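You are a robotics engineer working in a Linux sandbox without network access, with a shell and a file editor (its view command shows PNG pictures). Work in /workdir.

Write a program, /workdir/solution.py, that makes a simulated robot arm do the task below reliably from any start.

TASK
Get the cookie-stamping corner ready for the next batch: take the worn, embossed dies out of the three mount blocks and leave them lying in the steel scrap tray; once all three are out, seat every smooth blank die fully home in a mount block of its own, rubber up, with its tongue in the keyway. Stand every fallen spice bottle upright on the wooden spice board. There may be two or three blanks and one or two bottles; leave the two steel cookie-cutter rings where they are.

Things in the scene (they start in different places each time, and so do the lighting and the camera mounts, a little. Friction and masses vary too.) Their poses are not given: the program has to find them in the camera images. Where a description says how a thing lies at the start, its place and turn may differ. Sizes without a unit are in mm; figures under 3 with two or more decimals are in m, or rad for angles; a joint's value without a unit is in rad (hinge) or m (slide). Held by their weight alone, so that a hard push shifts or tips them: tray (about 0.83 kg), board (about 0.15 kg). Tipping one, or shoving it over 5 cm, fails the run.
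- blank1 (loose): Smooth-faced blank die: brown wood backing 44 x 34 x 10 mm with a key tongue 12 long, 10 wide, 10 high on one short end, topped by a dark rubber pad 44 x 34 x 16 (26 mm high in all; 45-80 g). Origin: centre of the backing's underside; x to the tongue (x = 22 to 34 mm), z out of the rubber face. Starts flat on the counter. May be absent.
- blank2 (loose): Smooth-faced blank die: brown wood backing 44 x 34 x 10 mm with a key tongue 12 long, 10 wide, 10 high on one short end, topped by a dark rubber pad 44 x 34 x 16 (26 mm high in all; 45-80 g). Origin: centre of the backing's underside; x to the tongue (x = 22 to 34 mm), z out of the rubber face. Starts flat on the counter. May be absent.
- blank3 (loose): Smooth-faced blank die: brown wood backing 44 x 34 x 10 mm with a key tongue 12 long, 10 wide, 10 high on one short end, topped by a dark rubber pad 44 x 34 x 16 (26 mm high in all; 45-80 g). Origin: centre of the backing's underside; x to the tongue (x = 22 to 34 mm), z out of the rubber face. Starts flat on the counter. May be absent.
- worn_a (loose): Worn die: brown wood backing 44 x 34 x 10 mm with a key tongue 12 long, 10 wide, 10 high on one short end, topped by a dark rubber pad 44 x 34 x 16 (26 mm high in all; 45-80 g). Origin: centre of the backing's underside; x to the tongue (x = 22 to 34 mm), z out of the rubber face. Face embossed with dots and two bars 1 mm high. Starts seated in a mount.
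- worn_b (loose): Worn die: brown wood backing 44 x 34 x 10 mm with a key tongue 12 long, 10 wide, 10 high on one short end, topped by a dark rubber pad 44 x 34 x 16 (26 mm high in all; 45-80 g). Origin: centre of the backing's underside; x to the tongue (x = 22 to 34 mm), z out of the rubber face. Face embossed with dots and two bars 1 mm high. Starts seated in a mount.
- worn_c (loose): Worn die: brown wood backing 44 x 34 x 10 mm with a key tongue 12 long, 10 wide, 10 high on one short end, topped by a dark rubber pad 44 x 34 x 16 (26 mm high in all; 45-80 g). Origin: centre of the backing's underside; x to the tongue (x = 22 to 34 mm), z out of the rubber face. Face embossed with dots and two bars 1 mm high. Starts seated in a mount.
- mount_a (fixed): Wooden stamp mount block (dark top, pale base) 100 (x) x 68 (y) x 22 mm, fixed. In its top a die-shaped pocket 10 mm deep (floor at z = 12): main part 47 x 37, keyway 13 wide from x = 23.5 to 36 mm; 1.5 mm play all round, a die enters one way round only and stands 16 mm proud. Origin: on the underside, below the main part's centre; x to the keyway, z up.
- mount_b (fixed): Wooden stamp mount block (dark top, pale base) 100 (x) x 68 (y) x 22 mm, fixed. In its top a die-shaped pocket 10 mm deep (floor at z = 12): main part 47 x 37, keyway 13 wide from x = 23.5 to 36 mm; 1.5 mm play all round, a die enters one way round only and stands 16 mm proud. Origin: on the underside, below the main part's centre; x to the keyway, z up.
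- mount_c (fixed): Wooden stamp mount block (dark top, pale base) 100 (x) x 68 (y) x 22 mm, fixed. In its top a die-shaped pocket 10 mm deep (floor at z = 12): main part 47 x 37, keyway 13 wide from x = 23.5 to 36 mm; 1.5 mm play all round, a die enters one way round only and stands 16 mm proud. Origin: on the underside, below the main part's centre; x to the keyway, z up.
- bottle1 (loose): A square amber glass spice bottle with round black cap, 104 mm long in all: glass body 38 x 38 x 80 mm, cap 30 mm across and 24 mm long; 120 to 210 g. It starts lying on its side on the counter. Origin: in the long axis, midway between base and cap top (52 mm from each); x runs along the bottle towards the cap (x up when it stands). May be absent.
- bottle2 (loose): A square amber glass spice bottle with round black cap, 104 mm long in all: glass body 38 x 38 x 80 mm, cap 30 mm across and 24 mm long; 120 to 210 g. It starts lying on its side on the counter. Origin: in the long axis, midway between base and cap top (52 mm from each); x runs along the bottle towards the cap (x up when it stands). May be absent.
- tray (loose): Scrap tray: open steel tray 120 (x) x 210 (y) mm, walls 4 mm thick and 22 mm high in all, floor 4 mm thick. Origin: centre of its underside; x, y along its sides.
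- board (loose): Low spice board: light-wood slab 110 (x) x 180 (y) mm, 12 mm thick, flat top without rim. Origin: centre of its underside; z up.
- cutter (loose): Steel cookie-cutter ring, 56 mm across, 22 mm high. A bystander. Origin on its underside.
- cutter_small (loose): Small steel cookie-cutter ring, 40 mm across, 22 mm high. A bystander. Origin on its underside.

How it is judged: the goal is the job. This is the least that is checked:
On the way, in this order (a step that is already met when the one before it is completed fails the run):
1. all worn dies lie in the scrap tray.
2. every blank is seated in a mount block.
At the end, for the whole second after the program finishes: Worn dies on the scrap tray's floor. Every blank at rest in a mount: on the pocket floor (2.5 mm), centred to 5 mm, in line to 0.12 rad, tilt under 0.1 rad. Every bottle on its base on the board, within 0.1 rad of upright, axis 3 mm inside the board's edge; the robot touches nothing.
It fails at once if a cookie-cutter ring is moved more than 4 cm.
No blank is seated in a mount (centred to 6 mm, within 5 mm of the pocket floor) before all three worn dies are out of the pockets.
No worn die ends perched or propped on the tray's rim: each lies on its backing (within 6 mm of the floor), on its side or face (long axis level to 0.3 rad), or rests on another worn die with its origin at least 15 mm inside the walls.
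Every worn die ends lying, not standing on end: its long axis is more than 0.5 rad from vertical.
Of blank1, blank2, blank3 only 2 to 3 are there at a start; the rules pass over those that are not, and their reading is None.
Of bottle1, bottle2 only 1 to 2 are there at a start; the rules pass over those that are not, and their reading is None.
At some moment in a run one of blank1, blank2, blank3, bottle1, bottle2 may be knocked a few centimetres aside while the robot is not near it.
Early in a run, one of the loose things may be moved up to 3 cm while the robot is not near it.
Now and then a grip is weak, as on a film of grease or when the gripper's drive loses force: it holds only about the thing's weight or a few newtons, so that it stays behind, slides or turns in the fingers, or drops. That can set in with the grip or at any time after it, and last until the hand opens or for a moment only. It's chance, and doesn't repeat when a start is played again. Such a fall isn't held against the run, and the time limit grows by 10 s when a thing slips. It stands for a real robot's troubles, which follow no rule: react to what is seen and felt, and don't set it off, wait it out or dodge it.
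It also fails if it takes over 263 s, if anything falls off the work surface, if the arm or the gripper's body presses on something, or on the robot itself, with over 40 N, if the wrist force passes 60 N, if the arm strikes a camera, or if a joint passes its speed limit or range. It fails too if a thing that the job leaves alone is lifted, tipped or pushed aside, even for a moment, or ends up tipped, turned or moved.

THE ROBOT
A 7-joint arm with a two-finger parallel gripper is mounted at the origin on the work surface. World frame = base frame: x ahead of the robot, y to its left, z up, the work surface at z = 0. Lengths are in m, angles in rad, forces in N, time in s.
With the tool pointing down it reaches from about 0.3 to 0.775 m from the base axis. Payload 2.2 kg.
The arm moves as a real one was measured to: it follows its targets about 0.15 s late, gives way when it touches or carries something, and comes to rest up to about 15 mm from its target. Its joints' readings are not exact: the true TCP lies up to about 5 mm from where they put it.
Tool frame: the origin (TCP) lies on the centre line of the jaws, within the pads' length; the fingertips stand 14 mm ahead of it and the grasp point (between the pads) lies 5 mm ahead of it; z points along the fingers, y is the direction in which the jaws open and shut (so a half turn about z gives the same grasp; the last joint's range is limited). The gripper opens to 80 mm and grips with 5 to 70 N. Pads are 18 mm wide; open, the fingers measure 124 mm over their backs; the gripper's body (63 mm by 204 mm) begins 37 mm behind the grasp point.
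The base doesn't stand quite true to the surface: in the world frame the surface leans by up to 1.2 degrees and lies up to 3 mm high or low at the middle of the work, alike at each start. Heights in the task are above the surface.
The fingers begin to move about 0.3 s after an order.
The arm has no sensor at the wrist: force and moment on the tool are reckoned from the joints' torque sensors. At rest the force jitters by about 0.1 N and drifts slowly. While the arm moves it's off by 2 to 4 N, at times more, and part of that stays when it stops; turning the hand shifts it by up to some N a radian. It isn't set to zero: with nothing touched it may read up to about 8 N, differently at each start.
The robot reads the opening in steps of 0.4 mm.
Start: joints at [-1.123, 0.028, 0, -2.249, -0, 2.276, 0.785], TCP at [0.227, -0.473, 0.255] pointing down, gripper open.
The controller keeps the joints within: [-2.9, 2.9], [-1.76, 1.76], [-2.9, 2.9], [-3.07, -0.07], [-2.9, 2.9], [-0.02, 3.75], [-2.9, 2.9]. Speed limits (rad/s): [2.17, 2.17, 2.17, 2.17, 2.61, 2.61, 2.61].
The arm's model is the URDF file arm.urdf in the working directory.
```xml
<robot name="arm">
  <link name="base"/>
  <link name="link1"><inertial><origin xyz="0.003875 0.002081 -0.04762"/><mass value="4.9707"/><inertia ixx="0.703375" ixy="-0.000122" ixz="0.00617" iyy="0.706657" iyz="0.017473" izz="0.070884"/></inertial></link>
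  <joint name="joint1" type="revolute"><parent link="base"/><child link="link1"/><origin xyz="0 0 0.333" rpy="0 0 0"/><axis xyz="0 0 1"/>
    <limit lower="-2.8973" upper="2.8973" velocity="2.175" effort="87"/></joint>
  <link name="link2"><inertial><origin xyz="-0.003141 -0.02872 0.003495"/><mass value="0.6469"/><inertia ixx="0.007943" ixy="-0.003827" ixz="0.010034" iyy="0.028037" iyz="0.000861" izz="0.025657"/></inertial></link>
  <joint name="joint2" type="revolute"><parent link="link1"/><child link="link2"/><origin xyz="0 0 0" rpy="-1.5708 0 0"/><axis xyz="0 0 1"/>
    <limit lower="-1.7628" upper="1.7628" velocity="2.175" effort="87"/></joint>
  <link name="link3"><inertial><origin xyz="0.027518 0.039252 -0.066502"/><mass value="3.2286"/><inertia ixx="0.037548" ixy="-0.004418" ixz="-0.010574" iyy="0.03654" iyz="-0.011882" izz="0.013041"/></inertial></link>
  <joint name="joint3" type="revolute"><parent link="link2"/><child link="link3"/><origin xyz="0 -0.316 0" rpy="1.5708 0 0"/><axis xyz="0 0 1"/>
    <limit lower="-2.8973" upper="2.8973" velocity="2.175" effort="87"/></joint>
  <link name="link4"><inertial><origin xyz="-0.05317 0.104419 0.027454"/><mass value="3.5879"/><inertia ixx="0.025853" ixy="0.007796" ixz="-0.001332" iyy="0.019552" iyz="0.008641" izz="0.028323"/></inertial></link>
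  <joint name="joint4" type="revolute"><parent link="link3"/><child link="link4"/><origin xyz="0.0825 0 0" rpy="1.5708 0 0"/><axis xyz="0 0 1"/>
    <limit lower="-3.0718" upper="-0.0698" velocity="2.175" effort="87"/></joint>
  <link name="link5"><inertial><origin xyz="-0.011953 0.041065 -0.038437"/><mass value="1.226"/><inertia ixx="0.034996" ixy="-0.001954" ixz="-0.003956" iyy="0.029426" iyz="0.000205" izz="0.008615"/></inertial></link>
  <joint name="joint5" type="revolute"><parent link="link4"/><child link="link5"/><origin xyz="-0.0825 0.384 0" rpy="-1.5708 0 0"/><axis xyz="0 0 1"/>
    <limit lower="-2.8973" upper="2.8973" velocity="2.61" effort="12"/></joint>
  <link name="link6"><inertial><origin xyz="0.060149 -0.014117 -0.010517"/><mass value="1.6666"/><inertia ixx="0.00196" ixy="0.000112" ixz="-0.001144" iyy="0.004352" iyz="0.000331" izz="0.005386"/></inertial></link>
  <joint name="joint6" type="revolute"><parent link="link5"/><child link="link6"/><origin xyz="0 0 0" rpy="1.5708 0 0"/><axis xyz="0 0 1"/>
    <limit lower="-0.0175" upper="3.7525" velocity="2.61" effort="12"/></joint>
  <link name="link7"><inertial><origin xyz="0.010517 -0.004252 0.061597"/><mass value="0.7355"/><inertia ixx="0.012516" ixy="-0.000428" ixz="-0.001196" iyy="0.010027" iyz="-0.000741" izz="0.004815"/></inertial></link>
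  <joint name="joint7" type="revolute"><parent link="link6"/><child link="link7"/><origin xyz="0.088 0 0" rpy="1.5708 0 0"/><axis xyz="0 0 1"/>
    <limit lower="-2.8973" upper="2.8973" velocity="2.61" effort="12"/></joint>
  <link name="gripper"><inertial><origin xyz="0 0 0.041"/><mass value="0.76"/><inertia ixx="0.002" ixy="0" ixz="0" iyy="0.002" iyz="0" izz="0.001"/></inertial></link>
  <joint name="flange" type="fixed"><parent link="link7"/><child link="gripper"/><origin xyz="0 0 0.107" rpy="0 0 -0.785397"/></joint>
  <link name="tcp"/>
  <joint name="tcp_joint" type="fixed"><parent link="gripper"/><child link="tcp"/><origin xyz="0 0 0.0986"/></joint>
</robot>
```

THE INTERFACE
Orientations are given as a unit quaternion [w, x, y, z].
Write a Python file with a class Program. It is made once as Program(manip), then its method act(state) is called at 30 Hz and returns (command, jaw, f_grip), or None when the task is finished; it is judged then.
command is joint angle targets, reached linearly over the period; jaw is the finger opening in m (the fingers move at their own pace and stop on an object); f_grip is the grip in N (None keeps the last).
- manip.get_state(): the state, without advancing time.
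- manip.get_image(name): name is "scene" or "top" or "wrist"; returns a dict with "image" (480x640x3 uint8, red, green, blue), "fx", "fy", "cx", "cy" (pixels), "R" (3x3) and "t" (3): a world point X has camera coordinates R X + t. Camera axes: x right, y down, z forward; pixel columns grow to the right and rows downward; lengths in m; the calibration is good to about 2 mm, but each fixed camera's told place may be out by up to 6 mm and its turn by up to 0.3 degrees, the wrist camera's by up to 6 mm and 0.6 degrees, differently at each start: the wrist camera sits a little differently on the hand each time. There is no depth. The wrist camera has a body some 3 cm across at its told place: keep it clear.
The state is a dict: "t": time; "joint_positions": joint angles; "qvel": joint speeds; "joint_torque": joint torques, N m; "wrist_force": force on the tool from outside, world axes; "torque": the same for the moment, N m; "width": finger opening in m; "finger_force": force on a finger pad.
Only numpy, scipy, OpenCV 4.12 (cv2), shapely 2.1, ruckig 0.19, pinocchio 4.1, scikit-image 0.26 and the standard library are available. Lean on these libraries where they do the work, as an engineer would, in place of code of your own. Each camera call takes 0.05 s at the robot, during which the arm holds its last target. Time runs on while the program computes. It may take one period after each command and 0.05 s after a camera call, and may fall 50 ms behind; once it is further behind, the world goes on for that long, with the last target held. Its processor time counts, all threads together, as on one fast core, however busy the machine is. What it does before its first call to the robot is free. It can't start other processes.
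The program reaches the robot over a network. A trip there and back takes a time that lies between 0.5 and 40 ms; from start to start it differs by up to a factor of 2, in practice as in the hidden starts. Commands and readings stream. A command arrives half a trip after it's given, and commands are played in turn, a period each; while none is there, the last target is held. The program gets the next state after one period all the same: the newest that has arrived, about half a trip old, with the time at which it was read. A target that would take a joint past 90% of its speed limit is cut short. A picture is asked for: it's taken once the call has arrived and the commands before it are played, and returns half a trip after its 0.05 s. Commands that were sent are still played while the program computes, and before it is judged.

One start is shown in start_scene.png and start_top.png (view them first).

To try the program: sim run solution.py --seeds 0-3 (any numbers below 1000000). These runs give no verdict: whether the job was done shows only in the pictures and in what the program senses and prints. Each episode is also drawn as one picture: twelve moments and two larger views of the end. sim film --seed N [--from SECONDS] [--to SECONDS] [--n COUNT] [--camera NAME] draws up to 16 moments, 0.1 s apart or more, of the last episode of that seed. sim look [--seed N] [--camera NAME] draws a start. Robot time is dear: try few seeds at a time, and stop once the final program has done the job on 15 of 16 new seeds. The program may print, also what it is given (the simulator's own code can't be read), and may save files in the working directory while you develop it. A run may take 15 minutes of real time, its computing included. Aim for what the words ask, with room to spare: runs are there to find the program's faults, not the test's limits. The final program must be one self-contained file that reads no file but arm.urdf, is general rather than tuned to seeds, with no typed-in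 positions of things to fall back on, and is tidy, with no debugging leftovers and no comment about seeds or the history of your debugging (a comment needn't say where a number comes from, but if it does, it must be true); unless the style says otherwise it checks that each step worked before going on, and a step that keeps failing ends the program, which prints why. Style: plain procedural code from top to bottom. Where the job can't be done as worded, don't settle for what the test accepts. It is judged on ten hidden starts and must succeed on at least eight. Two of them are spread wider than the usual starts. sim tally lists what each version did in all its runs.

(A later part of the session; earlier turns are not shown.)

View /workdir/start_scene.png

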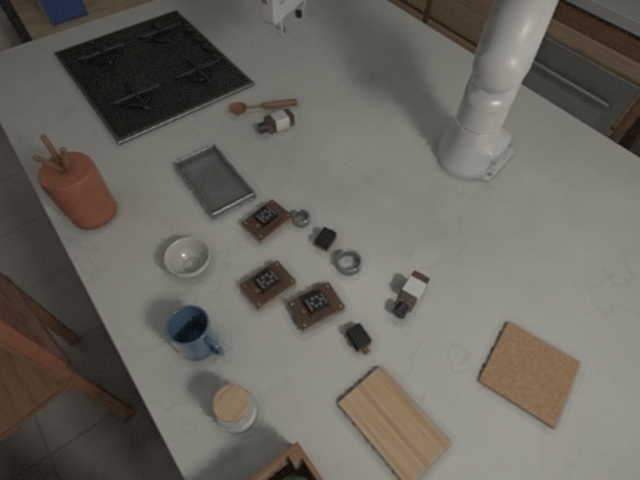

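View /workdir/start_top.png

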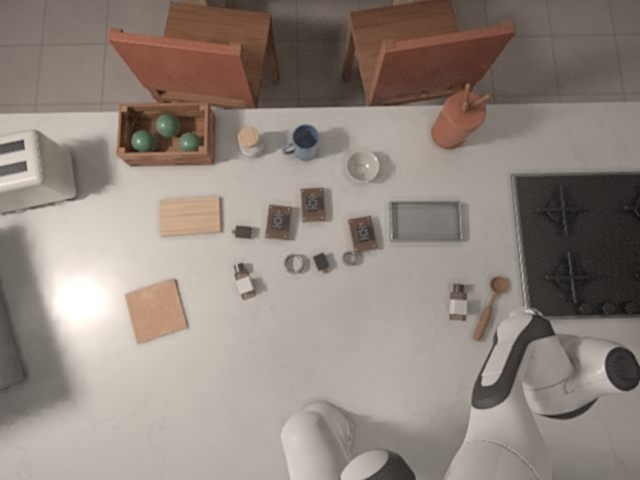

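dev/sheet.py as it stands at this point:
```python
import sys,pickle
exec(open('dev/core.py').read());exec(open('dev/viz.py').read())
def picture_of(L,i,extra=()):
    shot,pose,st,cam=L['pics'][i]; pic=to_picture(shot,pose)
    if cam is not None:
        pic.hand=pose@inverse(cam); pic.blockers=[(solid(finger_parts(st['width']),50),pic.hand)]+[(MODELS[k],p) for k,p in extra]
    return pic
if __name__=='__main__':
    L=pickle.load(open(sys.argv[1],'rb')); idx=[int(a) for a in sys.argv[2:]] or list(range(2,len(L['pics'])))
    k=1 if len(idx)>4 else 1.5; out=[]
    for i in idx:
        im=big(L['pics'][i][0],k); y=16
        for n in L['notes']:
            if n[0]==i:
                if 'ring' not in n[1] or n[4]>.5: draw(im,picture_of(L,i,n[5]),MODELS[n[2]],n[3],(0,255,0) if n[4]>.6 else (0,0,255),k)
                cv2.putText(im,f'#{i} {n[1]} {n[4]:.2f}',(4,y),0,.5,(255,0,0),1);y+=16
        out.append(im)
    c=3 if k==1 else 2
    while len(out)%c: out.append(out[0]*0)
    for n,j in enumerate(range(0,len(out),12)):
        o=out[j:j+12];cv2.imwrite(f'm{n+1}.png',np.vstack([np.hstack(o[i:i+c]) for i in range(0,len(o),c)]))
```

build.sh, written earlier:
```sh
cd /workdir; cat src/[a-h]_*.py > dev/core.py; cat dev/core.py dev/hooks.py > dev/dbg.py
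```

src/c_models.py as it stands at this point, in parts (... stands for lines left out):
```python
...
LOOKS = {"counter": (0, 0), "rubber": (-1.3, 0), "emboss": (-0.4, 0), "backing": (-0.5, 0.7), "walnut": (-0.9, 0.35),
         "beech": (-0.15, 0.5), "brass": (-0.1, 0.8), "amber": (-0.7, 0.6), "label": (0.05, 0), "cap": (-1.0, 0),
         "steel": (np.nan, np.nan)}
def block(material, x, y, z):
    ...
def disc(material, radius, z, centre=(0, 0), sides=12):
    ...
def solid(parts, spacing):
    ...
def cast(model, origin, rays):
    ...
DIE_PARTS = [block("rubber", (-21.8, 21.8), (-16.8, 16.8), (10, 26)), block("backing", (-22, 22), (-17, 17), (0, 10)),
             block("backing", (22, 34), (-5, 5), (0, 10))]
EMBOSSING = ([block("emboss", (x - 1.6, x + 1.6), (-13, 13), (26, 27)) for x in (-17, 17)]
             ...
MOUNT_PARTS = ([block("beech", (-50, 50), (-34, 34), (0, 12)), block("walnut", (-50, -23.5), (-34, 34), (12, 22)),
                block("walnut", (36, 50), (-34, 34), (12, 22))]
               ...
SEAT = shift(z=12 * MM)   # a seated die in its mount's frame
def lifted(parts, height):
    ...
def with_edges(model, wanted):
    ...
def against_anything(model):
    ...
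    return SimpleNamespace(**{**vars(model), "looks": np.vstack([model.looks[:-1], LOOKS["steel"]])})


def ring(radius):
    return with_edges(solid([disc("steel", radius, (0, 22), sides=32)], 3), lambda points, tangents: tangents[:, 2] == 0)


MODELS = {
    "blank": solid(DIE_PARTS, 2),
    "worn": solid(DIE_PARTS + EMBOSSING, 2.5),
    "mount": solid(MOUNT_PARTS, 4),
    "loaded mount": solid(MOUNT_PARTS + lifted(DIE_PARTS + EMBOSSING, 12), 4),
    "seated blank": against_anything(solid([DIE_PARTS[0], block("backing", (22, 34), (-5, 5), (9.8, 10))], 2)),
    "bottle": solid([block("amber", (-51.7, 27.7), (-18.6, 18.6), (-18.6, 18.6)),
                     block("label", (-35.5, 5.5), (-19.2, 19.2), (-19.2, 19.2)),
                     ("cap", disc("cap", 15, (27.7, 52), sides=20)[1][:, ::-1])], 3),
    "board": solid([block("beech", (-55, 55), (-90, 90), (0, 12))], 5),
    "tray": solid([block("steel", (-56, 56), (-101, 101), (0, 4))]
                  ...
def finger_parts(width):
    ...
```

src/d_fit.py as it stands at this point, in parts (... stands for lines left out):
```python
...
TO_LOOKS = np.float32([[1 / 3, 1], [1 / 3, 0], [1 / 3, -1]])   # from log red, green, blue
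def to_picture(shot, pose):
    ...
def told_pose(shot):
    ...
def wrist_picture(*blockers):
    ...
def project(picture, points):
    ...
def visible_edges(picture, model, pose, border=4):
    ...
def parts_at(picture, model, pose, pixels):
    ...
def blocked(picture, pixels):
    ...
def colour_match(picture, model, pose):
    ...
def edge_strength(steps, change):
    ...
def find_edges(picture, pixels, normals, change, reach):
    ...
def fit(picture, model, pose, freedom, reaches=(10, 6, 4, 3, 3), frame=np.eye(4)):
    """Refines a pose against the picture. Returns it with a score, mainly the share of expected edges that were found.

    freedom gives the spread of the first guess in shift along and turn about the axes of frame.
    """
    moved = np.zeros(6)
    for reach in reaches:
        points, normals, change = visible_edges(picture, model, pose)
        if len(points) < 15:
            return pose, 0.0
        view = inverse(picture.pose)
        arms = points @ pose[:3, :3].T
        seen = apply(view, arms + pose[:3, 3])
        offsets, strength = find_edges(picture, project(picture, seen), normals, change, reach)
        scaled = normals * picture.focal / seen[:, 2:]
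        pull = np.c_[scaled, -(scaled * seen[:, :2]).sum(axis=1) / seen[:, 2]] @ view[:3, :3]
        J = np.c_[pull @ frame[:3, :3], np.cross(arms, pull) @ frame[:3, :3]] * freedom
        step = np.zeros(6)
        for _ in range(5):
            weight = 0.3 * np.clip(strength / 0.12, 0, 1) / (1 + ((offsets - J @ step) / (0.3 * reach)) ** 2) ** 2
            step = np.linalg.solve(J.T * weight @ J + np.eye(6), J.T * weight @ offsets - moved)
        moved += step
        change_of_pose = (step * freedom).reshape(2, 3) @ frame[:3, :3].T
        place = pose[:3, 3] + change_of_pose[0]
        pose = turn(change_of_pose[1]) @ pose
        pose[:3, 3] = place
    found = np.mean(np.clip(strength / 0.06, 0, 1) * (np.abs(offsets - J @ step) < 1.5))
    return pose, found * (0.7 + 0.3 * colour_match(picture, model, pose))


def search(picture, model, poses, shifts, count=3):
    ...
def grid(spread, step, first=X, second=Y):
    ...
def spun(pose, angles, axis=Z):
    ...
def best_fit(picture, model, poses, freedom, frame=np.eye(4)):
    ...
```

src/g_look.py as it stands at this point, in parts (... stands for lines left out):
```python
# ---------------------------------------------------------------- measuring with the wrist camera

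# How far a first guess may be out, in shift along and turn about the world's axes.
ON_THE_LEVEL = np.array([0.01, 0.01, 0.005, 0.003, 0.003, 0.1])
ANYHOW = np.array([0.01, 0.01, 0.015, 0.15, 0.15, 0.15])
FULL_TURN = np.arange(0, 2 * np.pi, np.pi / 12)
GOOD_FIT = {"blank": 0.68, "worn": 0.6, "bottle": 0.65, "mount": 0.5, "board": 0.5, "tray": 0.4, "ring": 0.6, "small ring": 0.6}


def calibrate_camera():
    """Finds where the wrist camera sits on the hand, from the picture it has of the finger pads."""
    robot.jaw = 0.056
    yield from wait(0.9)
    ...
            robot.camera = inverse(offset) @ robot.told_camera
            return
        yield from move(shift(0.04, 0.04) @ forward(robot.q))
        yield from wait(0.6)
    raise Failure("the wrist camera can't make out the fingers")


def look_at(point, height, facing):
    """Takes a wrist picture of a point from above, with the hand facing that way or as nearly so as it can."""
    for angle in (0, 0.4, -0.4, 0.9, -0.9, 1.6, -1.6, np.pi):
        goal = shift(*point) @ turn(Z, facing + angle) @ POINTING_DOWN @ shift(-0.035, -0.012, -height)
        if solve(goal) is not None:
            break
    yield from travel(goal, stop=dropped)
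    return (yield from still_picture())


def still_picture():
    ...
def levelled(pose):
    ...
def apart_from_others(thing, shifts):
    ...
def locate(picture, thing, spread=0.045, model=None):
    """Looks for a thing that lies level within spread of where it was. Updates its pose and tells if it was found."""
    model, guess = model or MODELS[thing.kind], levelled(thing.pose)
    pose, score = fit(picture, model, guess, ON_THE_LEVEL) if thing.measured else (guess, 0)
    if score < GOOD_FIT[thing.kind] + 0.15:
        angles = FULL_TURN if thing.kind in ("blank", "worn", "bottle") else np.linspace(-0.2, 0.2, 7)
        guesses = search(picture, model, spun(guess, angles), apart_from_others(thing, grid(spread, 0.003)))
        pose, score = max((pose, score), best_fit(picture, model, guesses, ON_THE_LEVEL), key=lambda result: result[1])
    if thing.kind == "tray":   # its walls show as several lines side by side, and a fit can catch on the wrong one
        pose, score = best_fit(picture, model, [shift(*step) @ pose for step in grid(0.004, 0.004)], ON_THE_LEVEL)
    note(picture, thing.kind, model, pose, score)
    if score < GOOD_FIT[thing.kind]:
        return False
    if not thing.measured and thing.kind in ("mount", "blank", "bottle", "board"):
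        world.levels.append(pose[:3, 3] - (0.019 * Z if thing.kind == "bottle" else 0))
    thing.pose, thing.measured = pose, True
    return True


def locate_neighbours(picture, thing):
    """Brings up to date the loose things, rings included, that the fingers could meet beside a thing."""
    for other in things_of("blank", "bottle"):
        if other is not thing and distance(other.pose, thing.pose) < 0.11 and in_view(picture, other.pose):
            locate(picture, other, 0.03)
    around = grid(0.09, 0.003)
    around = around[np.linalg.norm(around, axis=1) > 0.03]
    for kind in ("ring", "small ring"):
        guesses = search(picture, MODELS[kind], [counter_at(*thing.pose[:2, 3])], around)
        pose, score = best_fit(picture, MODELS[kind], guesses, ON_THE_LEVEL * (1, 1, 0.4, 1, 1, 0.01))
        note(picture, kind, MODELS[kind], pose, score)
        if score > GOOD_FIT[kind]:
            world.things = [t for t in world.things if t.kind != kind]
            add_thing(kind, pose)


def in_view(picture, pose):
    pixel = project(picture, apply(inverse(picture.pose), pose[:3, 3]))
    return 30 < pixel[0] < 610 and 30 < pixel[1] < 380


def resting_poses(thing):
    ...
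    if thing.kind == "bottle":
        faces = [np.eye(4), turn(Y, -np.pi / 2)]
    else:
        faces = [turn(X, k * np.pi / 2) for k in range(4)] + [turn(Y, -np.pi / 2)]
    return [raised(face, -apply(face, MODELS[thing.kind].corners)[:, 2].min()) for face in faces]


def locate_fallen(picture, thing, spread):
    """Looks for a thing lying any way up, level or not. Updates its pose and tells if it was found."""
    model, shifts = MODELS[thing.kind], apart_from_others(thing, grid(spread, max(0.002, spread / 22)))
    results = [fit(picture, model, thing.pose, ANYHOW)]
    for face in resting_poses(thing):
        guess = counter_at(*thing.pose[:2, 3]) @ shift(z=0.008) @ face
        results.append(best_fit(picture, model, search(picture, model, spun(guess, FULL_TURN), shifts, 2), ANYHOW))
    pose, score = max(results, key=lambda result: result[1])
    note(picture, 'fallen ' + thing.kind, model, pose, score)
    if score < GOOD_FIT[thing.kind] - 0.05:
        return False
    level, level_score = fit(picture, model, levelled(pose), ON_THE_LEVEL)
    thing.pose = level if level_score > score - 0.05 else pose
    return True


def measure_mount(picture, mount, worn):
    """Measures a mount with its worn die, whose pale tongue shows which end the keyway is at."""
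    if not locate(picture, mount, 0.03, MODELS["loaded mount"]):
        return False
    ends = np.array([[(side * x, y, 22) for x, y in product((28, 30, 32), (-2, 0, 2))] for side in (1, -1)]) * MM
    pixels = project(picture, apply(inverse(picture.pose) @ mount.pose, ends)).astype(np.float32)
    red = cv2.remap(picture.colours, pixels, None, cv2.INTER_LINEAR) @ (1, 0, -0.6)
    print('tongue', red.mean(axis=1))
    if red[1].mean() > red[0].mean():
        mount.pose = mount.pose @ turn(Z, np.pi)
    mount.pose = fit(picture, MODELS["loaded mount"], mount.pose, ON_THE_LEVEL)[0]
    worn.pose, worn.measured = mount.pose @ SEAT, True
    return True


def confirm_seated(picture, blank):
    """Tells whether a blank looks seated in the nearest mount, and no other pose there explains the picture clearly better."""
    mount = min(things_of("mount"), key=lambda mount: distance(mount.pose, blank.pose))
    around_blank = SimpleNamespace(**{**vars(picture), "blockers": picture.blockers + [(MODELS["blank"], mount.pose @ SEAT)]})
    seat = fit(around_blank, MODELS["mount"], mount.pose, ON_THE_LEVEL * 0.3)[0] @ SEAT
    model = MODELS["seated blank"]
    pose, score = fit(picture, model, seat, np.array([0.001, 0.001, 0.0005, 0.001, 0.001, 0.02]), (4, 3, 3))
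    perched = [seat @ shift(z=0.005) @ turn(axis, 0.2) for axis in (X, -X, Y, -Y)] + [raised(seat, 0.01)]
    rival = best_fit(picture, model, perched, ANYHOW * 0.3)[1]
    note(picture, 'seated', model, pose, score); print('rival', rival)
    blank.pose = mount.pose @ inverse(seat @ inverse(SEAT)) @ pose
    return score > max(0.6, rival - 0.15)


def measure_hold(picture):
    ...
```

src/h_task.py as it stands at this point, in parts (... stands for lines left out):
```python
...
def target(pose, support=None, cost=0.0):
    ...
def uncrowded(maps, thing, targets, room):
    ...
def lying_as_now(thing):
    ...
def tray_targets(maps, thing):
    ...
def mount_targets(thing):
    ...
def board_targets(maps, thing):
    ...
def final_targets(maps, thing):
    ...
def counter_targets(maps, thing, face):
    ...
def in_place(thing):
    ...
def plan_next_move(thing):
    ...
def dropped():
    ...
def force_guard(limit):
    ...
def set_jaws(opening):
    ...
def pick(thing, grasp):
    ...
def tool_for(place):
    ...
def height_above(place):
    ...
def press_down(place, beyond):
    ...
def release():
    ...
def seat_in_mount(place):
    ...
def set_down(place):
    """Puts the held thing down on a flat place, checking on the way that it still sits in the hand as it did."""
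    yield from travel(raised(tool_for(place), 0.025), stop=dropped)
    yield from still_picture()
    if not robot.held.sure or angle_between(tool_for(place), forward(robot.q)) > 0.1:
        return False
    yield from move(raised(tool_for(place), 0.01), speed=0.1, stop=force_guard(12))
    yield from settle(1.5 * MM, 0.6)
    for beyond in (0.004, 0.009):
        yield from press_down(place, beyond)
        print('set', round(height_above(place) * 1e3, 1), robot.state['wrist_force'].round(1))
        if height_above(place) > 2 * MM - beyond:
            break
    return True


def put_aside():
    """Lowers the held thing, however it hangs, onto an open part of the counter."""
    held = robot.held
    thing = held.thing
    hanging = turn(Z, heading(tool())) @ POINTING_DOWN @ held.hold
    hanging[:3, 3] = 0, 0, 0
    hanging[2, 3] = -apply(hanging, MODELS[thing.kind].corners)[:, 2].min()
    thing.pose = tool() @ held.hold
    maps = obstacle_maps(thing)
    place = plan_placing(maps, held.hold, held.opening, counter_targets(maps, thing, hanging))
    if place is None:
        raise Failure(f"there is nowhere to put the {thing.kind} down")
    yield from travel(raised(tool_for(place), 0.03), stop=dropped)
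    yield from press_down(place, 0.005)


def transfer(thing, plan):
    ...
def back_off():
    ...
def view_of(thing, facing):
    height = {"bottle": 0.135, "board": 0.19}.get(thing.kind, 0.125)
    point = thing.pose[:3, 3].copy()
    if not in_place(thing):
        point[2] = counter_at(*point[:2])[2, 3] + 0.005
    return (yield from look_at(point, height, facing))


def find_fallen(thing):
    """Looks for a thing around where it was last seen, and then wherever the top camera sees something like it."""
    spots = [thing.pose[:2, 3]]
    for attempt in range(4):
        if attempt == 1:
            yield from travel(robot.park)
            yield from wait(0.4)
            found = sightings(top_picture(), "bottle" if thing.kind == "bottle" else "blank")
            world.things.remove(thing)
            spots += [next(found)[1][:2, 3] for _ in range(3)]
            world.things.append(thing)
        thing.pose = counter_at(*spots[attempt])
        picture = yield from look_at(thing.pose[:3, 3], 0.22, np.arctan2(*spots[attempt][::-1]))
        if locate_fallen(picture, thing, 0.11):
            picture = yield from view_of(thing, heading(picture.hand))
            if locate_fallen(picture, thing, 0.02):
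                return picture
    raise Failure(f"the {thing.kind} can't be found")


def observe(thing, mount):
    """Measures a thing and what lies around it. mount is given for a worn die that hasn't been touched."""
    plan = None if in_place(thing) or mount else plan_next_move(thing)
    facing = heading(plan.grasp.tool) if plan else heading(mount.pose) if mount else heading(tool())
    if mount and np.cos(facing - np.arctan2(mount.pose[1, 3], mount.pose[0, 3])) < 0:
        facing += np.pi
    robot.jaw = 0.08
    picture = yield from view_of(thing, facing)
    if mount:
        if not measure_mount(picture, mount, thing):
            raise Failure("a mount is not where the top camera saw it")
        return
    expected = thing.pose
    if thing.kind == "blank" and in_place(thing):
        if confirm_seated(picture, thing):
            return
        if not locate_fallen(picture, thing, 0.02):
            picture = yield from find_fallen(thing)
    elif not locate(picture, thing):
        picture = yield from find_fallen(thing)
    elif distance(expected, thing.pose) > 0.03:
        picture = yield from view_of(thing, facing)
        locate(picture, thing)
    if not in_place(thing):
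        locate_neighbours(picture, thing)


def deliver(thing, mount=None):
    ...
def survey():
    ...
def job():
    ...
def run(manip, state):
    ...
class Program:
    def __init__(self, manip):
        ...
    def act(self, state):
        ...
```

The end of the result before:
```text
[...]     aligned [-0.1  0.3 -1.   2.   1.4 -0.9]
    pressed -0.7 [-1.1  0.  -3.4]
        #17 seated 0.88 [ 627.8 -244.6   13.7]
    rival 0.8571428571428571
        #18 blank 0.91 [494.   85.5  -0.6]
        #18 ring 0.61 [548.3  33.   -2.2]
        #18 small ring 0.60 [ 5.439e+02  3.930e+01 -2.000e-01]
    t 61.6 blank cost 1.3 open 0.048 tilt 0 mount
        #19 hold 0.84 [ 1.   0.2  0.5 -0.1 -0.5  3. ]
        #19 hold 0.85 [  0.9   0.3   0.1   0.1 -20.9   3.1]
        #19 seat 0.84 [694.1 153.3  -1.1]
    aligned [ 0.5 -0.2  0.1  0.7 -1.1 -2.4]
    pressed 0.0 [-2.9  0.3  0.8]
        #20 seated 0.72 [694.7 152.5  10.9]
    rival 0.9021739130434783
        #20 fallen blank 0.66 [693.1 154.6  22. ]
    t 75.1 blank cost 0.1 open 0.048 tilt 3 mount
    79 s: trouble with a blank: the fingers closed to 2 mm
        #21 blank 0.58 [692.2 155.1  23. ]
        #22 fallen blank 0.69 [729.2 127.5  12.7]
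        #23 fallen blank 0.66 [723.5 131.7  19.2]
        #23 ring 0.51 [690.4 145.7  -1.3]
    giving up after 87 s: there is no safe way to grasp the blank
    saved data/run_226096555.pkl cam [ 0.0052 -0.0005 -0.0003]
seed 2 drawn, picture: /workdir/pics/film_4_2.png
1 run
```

```bash
cd /workdir; python dev/sheet.py data/run_226096555.pkl 3 4 8 12 14 15 16 17 18 20 21 23
```

View /workdir/m1.png

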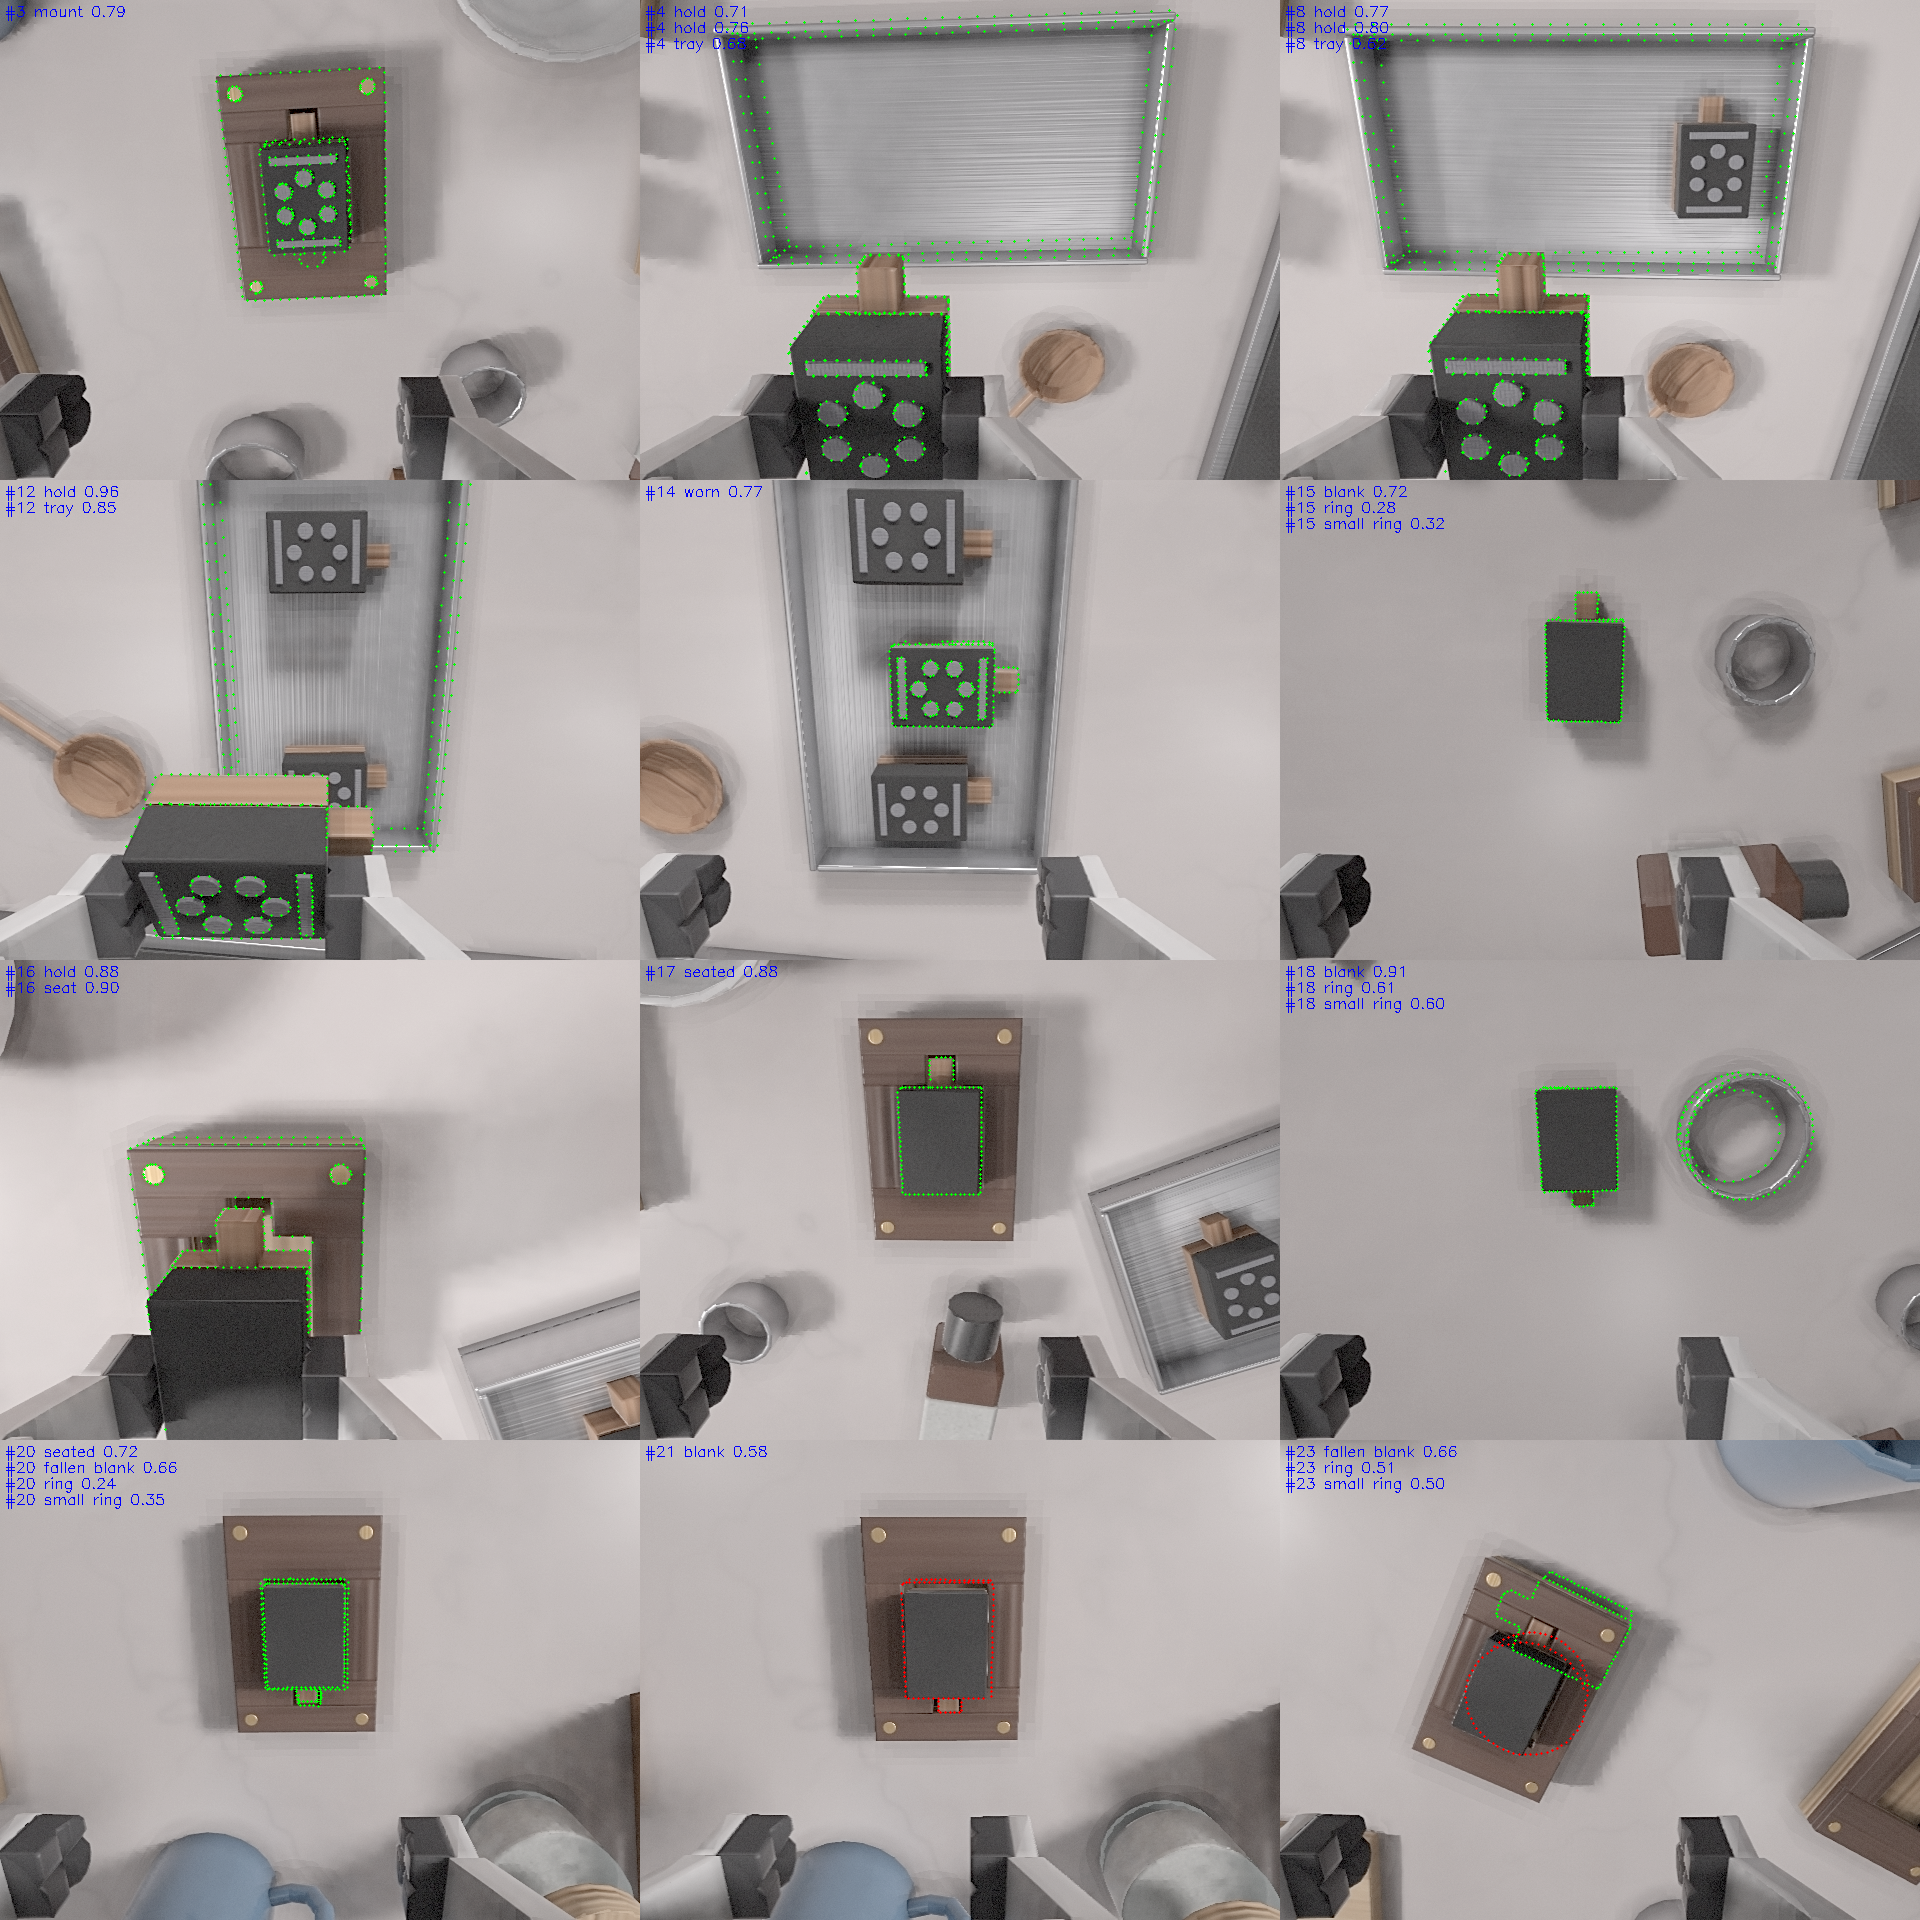

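```bash
cd /workdir; cat > dev/t8.py <<'EOF'
import sys,glob,time;__name__='x'
exec(open('dev/sheet.py').read())
def rim_scores(picture, centre, radius):
    ticks = np.arange(-130, 131) * MM
    cells = np.stack(np.meshgrid(ticks, ticks, [0.0215], indexing="ij"), axis=3)[:, :, 0]
    pixels = project(picture, apply(inverse(picture.pose) @ centre, cells)).astype(np.float32)
    brightness = np.log(cv2.remap(picture.colours, pixels, None, cv2.INTER_LINEAR, borderMode=cv2.BORDER_REPLICATE)).mean(axis=2)
    slopes = slopes_of(brightness)
    arcs = []
    for angle in np.arange(32) * np.pi / 16:
        across = np.abs(slopes[0] * np.cos(angle) + slopes[1] * np.sin(angle)) - np.abs(slopes[1] * np.cos(angle) - slopes[0] * np.sin(angle))
        strength = cv2.blur(cv2.dilate(np.clip(across / 0.03, 0, 1).astype(np.float32), np.ones((2, 2))),(2,2))
        arcs.append(np.roll(strength, np.int32(np.round(-radius * np.array([np.cos(angle), np.sin(angle)]))), axis=(0, 1)))
    return np.mean(arcs,axis=0),brightness
S={};out=[]
for f in sorted(glob.glob('data/run_*.pkl')):
    L=pickle.load(open(f,'rb'))
    for i,label,name,pose,score,bl in L['notes']:
        pic=picture_of(L,i,bl);m=MODELS[name]
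        if label=='ring' or label=='mount':
            c=shift(*apply(pic.hand,np.array([.035,.012,0]))[:2],pose[2,3]);r=[]
            for R in(27,19):
                s,b=rim_scores(pic,c,R);k=np.unravel_index(s.argmax(),s.shape);r.append((s.max(),k,R))
            im=cv2.cvtColor(np.uint8(np.exp(b).clip(0,255)),cv2.COLOR_GRAY2BGR)
            for j,(sc,k,R) in enumerate(r): cv2.circle(im,(int(k[1]),int(k[0])),R,(0,255,0));cv2.putText(im,f'{sc:.2f}',(5,20+20*j),0,.6,(0,0,255),2)
            out.append(im)
        if score>.72 and label in('blank','worn','mount','hold','bottle','seat','board'):
            px=np.stack(np.meshgrid(np.arange(0,640,4),np.arange(0,480,4)),2).reshape(-1,2);pa=np.where(blocked(pic,px),-1,parts_at(pic,m,pose,px))
            lk=np.log(pic.colours[px[:,1],px[:,0]])@TO_LOOKS
            for mat,v in LOOKS.items():
                k=np.all(m.looks[pa]==v,1)&(pa>=0)
                if k.sum()>10:S.setdefault(mat,[]).append([np.median(lk[k,0])-np.percentile(lk[:,0],70),np.median(lk[k,1])-pic.tint])
for k,v in S.items(): print(k,len(v),np.percentile(v,[0,10,50,90,100],axis=0).T)
while len(out)%6: out.append(out[0]*0)
cv2.imwrite('m1.png',np.vstack([np.hstack(out[i:i+6]) for i in range(0,len(out),6)]))
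EOF
python dev/t8.py
```

View /workdir/m1.png

```text
rubber 38 [[-1.9  -1.28 -1.2  -1.1  -0.94]
 [-0.04 -0.04 -0.    0.02  0.04]]
emboss 27 [[-0.89 -0.72 -0.49 -0.4  -0.32]
 [-0.08 -0.07 -0.04 -0.03 -0.  ]]
backing 38 [[-1.2  -1.   -0.63 -0.41 -0.24]
 [ 0.1   0.22  0.35  0.41  0.43]]
walnut 13 [[-1.38 -1.33 -0.83 -0.78 -0.78]
 [ 0.17  0.18  0.22  0.24  0.27]]
beech 13 [[-1.77 -1.48 -1.2  -0.5  -0.41]
 [ 0.22  0.22  0.28  0.36  0.38]]
brass 13 [[-0.81 -0.73 -0.41 -0.26 -0.22]
 [ 0.35  0.35  0.38  0.42  0.42]]
```

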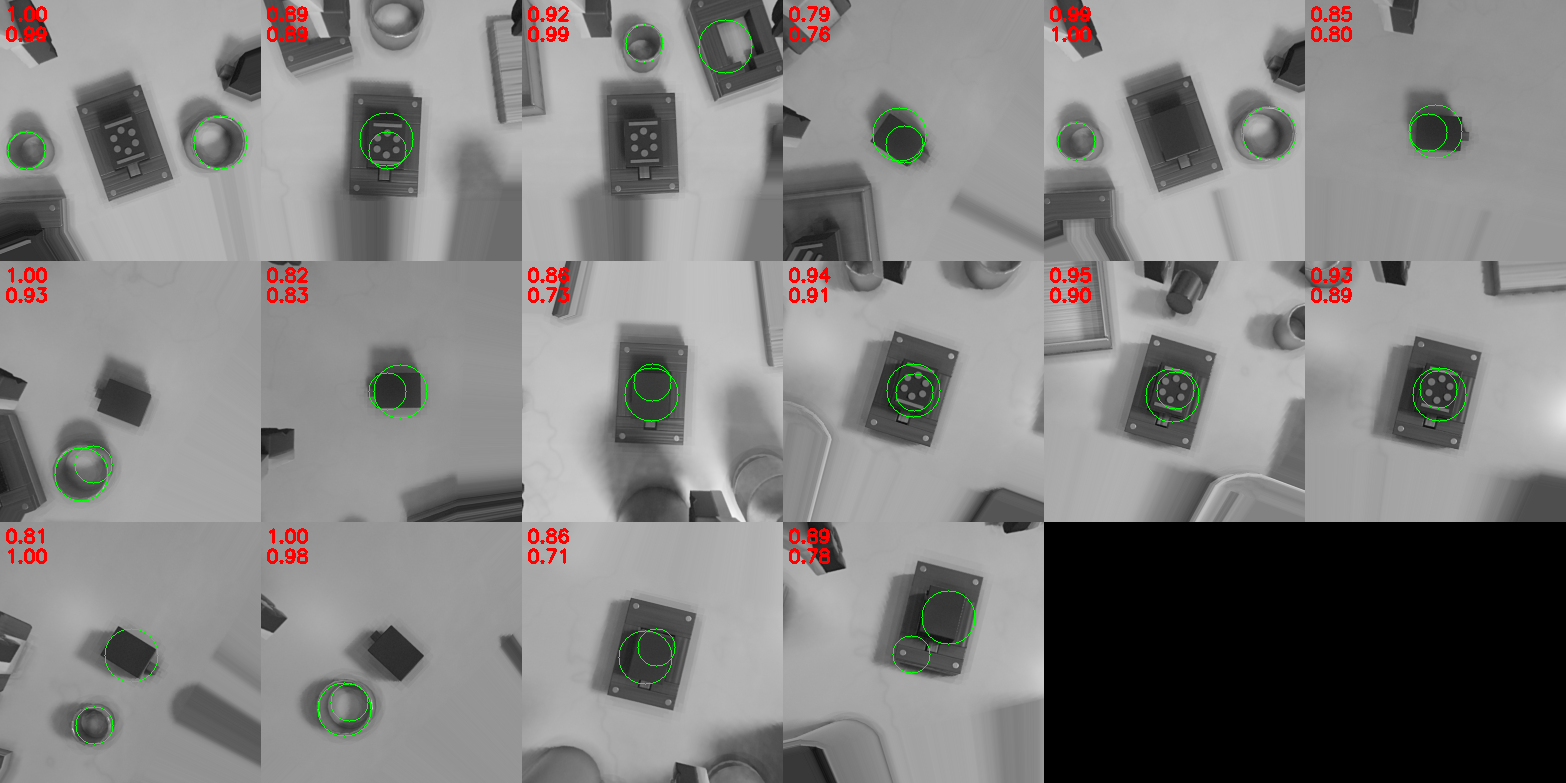

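```bash
cd /workdir; cat > dev/ed.py <<'EOF'
def sub(f,*pairs):
    f='/workdir/src/'+f; s=open(f).read()
    for a,b in pairs:
        assert a in s,(f,a); s=s.replace(a,b)
    open(f,'w').write(s)
def between(f,a,b,new):
    f='/workdir/src/'+f; s=open(f).read(); i=s.index(a); j=s.index(b,i) if b else len(s); open(f,'w').write(s[:i]+new+s[j:])
EOF
cd dev; python - <<'EOF'
from ed import *
between('c_models.py','def ring(','MODELS = {','')
sub('c_models.py',('ring(28)','solid([disc("steel", 28, (0, 22), sides=24)], 8)'),('ring(20)','solid([disc("steel", 20, (0, 22), sides=24)], 8)'))
sub('d_fit.py',("< 0.14)","< 0.11)"),("0.7 + 0.3 * colour","0.6 + 0.4 * colour"))
between('g_look.py','    around = grid(0.09','def in_view','''    locate_rings(picture, counter_at(*thing.pose[:2, 3]))


def locate_rings(picture, centre):
    """Finds the cutter rings around a place by their rims, which are circles on a map of 1 mm cells at rim height."""
    ticks = np.arange(-130, 131) * MM
    cells = apply(centre, np.stack(np.meshgrid(ticks, ticks, [0.0215], indexing="ij"), axis=3)[:, :, 0])
    pixels = project(picture, apply(inverse(picture.pose), cells)).astype(np.float32)
    slopes = slopes_of(np.log(cv2.remap(picture.colours, pixels, None, cv2.INTER_LINEAR, borderMode=cv2.BORDER_REPLICATE)).mean(axis=2))
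    clear = np.ones((480, 640), np.uint8)
    known = [(MODELS[t.kind], t.pose) for t in world.things if "ring" not in t.kind and distance(t.pose, centre) < 0.25]
    for model, pose in known + picture.blockers:
        for corners in model.parts:
            cv2.fillConvexPoly(clear, cv2.convexHull(np.int32(project(picture, apply(inverse(picture.pose) @ pose, corners)))), 0)
    clear = cv2.remap(cv2.erode(clear, np.ones((7, 7))), pixels, None, cv2.INTER_NEAREST) > 0
    scores = {"ring": 0, "small ring": 0}
    for angle in np.arange(32) * np.pi / 16:
        c, s = np.cos(angle), np.sin(angle)
        radial = np.abs(slopes[0] * c + slopes[1] * s) - 1.5 * np.abs(slopes[1] * c - slopes[0] * s)
        strength = np.where(clear, cv2.dilate(np.clip(radial / 0.03, 0, 1), np.ones((3, 3))), 0.4)
        for kind, radius in (("ring", 27), ("small ring", 19)):
            scores[kind] += np.roll(strength, (round(-radius * c), round(-radius * s)), axis=(0, 1)) / 32
    free = clear & (np.abs(np.mgrid[-130:131, -130:131]).max(axis=0) < 103)
    for kind in sorted(scores, key=lambda kind: 0.05 * (kind != "ring") - scores[kind][free].max()):
        score = cv2.GaussianBlur(scores[kind], (0, 0), 0.8) * free
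        cell = np.unravel_index(score.argmax(), score.shape)
        note(picture, kind, MODELS[kind], shift(*cells[cell] - 0.0215 * Z), score[cell])
        if score[cell] > 0.75:
            world.things = [t for t in world.things if t.kind != kind]
            add_thing(kind, shift(*cells[cell] - 0.0215 * Z))
            free &= np.linalg.norm(cells - cells[cell], axis=2) > 0.04


''')
between('g_look.py','def locate_fallen','def measure_mount','''def locate_fallen(picture, thing, spread):
    """Looks for a thing lying any way up on the counter or on other things. Updates its pose and tells if it was found."""
    plain, heights = MODELS[thing.kind], obstacle_maps(thing).solid[0]
    shifts = apart_from_others(thing, grid(spread, max(0.002, spread / 22)))
    ground = counter_at(*thing.pose[:2, 3])
    results = [fit(picture, plain, thing.pose, ANYHOW)]
    for model, height, wanted in ((plain, 0, (-1, 0.008)), (against_anything(plain), 0.018, (0.008, 1))):
        support = depth_below(widened(heights, 8), ground[None], shifts)[0]
        here = shifts[(support > wanted[0]) & (support < wanted[1])]
        for face in resting_poses(thing) if len(here) else ():
            guesses = search(picture, model, spun(raised(ground @ face, height), FULL_TURN), here)
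            results += [fit(picture, model, guess, ANYHOW) for guess in guesses]
    supported = [(pose, score) for pose, score in results
                 if abs(depth_below(heights, pose[None], plain.points).max()) < 0.008 + 0.06 * spread]
    pose, score = max(supported, key=lambda result: result[1], default=(None, 0))
    note(picture, 'fallen ' + thing.kind, plain, pose, score)
    if score < GOOD_FIT[thing.kind] - 0.05:
        return False
    level, level_score = fit(picture, plain, levelled(pose), ON_THE_LEVEL)
    thing.pose = level if level_score > score - 0.05 else pose
    return True


''')
sub('g_look.py',(', "ring": 0.6, "small ring": 0.6',''),
('def look_at(point, height, facing):','def look_at(point, height, facing, ahead=0.035):'),('shift(-0.035, -0.012, -height)','shift(-ahead, -ahead / 3, -height)'),
('''    model, guess = model or MODELS[thing.kind], levelled(thing.pose)
    pose, score = fit(picture, model, guess, ON_THE_LEVEL) if''','''    model, guess, freedom = model or MODELS[thing.kind], levelled(thing.pose), ON_THE_LEVEL
    if thing.kind == "tray":   # its edges are too vague to give its height
        guess[2, 3], freedom = counter_at(*guess[:2, 3])[2, 3], ON_THE_LEVEL * (1, 1, 0.05, 0.3, 0.3, 1)
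    pose, score = fit(picture, model, guess, freedom) if'''),("guesses, ON_THE_LEVEL), key","guesses, freedom), key"),("0.004, 0.004)], ON_THE_LEVEL)","0.004, 0.004)], freedom)"),
('''    rival = best_fit(picture, model, perched, ANYHOW * 0.3)[1]
''','''    rivals = [fit(picture, model, guess, ANYHOW * 0.3) for guess in perched]
    rival = max((s for p, s in rivals if p[2, 3] > seat[2, 3] + 0.003 or angle_between(p, seat) > 0.1), default=0)
'''))
sub('h_task.py',('''    picture = yield from view_of(thing, facing)
    if mount:
''','''    if thing.kind == "blank" and in_place(thing):
        picture = yield from look_at(thing.pose[:3, 3], 0.073, facing, 0.008)
        if confirm_seated(picture, thing):
            return
        if not locate_fallen(picture, thing, 0.02):
            locate_neighbours((yield from find_fallen(thing)), thing)
        return
    picture = yield from view_of(thing, facing)
    if mount:
'''),('''    if thing.kind == "blank" and in_place(thing):
        if confirm_seated(picture, thing):
            return
        if not locate_fallen(picture, thing, 0.02):
            picture = yield from find_fallen(thing)
    elif not locate''','''    if not locate'''),
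('''    if not in_place(thing):
        locate_neighbours(picture, thing)
''','''    if not in_place(thing):
        locate_neighbours(picture, thing)
    elif thing.kind == "worn":
        world.levels.append(apply(thing.pose, MODELS["worn"].corners).min(axis=0) * Z + thing.pose[:3, 3] * (1, 1, 0) - 0.004 * Z)
'''),
("            picture = yield from view_of(thing, heading(picture.hand))\n","            picture = yield from look_at(thing.pose[:3, 3] * (1, 1, 0), 0.15 if thing.kind == \"bottle\" else 0.11, heading(picture.hand), 0.015)\n"),
("tool_for(place), 0.01), speed=0.1","tool_for(place), 0.014), speed=0.1"),("tool_for(place), 0.025), stop","tool_for(place), 0.03), stop"))
EOF
cd ..; sh dev/build.sh; sim run dev/dbg.py --seeds 3
```

```text
seed 3: ran (127.51 s, 12.95 s of it while the program computed)
  peaks (forces smoothed over 0.04 s; joint_speed as a share of its limit): {'wrist_N': 5.61, 'joint_speed': 0.79}
  printed:
        #2 bottle 0.86 [412.  196.8  15.3]
        #3 blank 0.26 [ 483.5 -123.    -3. ]
    found ['mount', 'mount', 'mount', 'board', 'bottle', 'blank', 'blank', 'tray', 'bottle']
        #4 mount 0.79 [ 5.69e+02 -9.63e+01 -1.00e-01]
    tongue [66.92893439 42.53108232]
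    t 9.4 worn cost 1.1 open 0.048 tilt 0 tray
        #5 hold 0.88 [-0.3 -0.   0.2 -0.3 -0.5  1. ]
        #5 tray 0.59 [620.9 366.7  -3.3]
        #6 hold 0.90 [-0.   0.  -0.1 -0.2 -1.   1.6]
    set 0.5 [1.  0.8 3.9]
        #7 worn 0.91 [613.4 309.1   1.8]
        #8 mount 0.80 [ 6.537e+02  5.900e+00 -4.000e-01]
    tongue [68.64964837 46.38854811]
    t 22.2 worn cost 1.1 open 0.048 tilt 0 tray
        #9 hold 0.85 [-0.2  0.  -0.2 -0.1 -0.2  3.4]
        #9 hold 0.87 [-0.2  0.  -0.2 -0.2 -2.7  3.6]
        #9 tray 0.58 [623.1 364.4  -2.8]
        #10 hold 0.85 [-0.1 -0.   0.1 -0.1 -0.6  1.7]
    set 0.5 [ 0.8 -0.2  4.2]
        #11 worn 0.96 [623.3 418.8   1.4]
        #12 mount 0.79 [574.1 171.9  -0.9]
    tongue [44.32850783 68.26541375]
    t 35.2 worn cost 9.5 open 0.058 tilt 1 tray
        #13 hold 0.88 [-0.9 -0.2  1.3 -0.1 -0.2 -0.9]
        #13 tray 0.52 [619.4 365.   -2.4]
        #14 hold 0.83 [-0.1 -0.  -0.  -0.2 -0.8  1.2]
        #14 hold 0.84 [ -0.2   0.   -0.3  -0.  -20.1   0.2]
    set -1.2 [-1.7 -2.   2.2]
        #15 worn 0.73 [615.4 362.5   1.6]
        #16 blank 0.98 [4.336e+02 8.380e+01 1.000e-01]
        #16 blank 0.83 [455.6   6.5  -0.6]
        #16 ring 0.61 [432.6  64.9  -1.1]
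        #16 small ring 0.65 [436.6  57.9  -1.1]
    t 49.5 blank cost 1.1 open 0.048 tilt 0 mount
        #17 hold 0.87 [-0.6 -0.1  2.   0.   0.1 -1.1]
        #17 seat 0.89 [574.4 171.5  -1.4]
    aligned [-0.7 -0.4 -0.5 -1.   3.3  0.2]
    pressed -0.9 [ 0.4 -2.2  2.9]
        #18 seated 0.93 [573.9 171.1  10.2]
    rival 0.9052631578947369
        #19 blank 0.99 [455.1   2.9  -1.6]
        #19 small ring 0.86 [ 4.821e+02 -9.900e+01 -1.000e-01]
        #19 ring 0.78 [557.1  63.   -0.9]
    t 65.0 blank cost 0.3 open 0.048 tilt 0 mount
        #20 hold 0.89 [ 2.7  0.  -0.2 -0.  -0.7  1.9]
        #20 seat 0.72 [ 6.545e+02  5.500e+00 -6.000e-01]
    aligned [ 0.5 -0.1  0.  -0.6 -0.8  0.1]
    pressed -0.3 [ 1.5 -2.8  2.3]
        #21 seated 0.92 [655.7   5.3  11.2]
    rival 0.8325913032597821
        #22 board 0.97 [ 6.749e+02 -2.609e+02 -1.000e-01]
        #23 bottle 0.80 [ 505.4 -344.6   19.6]
        #23 ring 0.61 [ 498.4 -397.5    1. ]
        #23 small ring 0.64 [ 537.4 -360.5    0.8]
    t 82.7 bottle cost 1.8 open 0.052000000000000005 tilt 30 board
        #24 hold 0.65 [-2.7 -1.1  0.2 -0.1  0.1 -1.7]
        #24 hold 0.69 [ -3.4  -1.2  -0.3  -0.1 -25.4  -3.4]
        #24 hold 0.69 [ -3.4  -1.2  -0.3  -0.1 -25.4  -3.4]
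    set -1.6 [ 1.3  0.3 -0.4]
        #25 bottle 0.48 [ 698.1 -216.6   64.8]
        #26 fallen bottle 0.83 [ 698.7 -213.9   62.4]
        #27 fallen bottle 0.83 [ 698.8 -212.5   62.3]
        #28 bottle 0.16 [398.2 219.7  14.6]
        #29 fallen bottle 0.79 [393.5 262.    8.4]
        #30 fallen bottle 0.94 [395.2 262.1  14.3]
        #30 small ring 0.76 [425.3 215.2  -1.9]
        #30 ring 0.53 [384.3 237.2  -2. ]
    t 106.3 bottle cost 2.5 open 0.052000000000000005 tilt 30 board
        #31 hold 0.66 [-3.2 -0.7 -0.1 -0.1  0.  -2.1]
        #31 hold 0.75 [ -3.6  -0.8  -0.4  -0.3 -16.6  -3.1]
        #31 hold 0.75 [ -3.6  -0.8  -0.4  -0.3 -16.6  -3.1]
    set -1.3 [-0.4 -1.4 -0.1]
        #32 bottle 0.63 [ 656.8 -262.1   62.6]
        #33 fallen bottle 0.82 [ 657.  -261.9   62.4]
        #34 fallen bottle 0.80 [ 656.7 -260.5   62.7]
    done after 126 s
    saved data/run_226314103.pkl cam [ 0.0002 -0.0003  0.0032]
seed 3 drawn, picture: /workdir/pics/film_5_3.png
1 run
```

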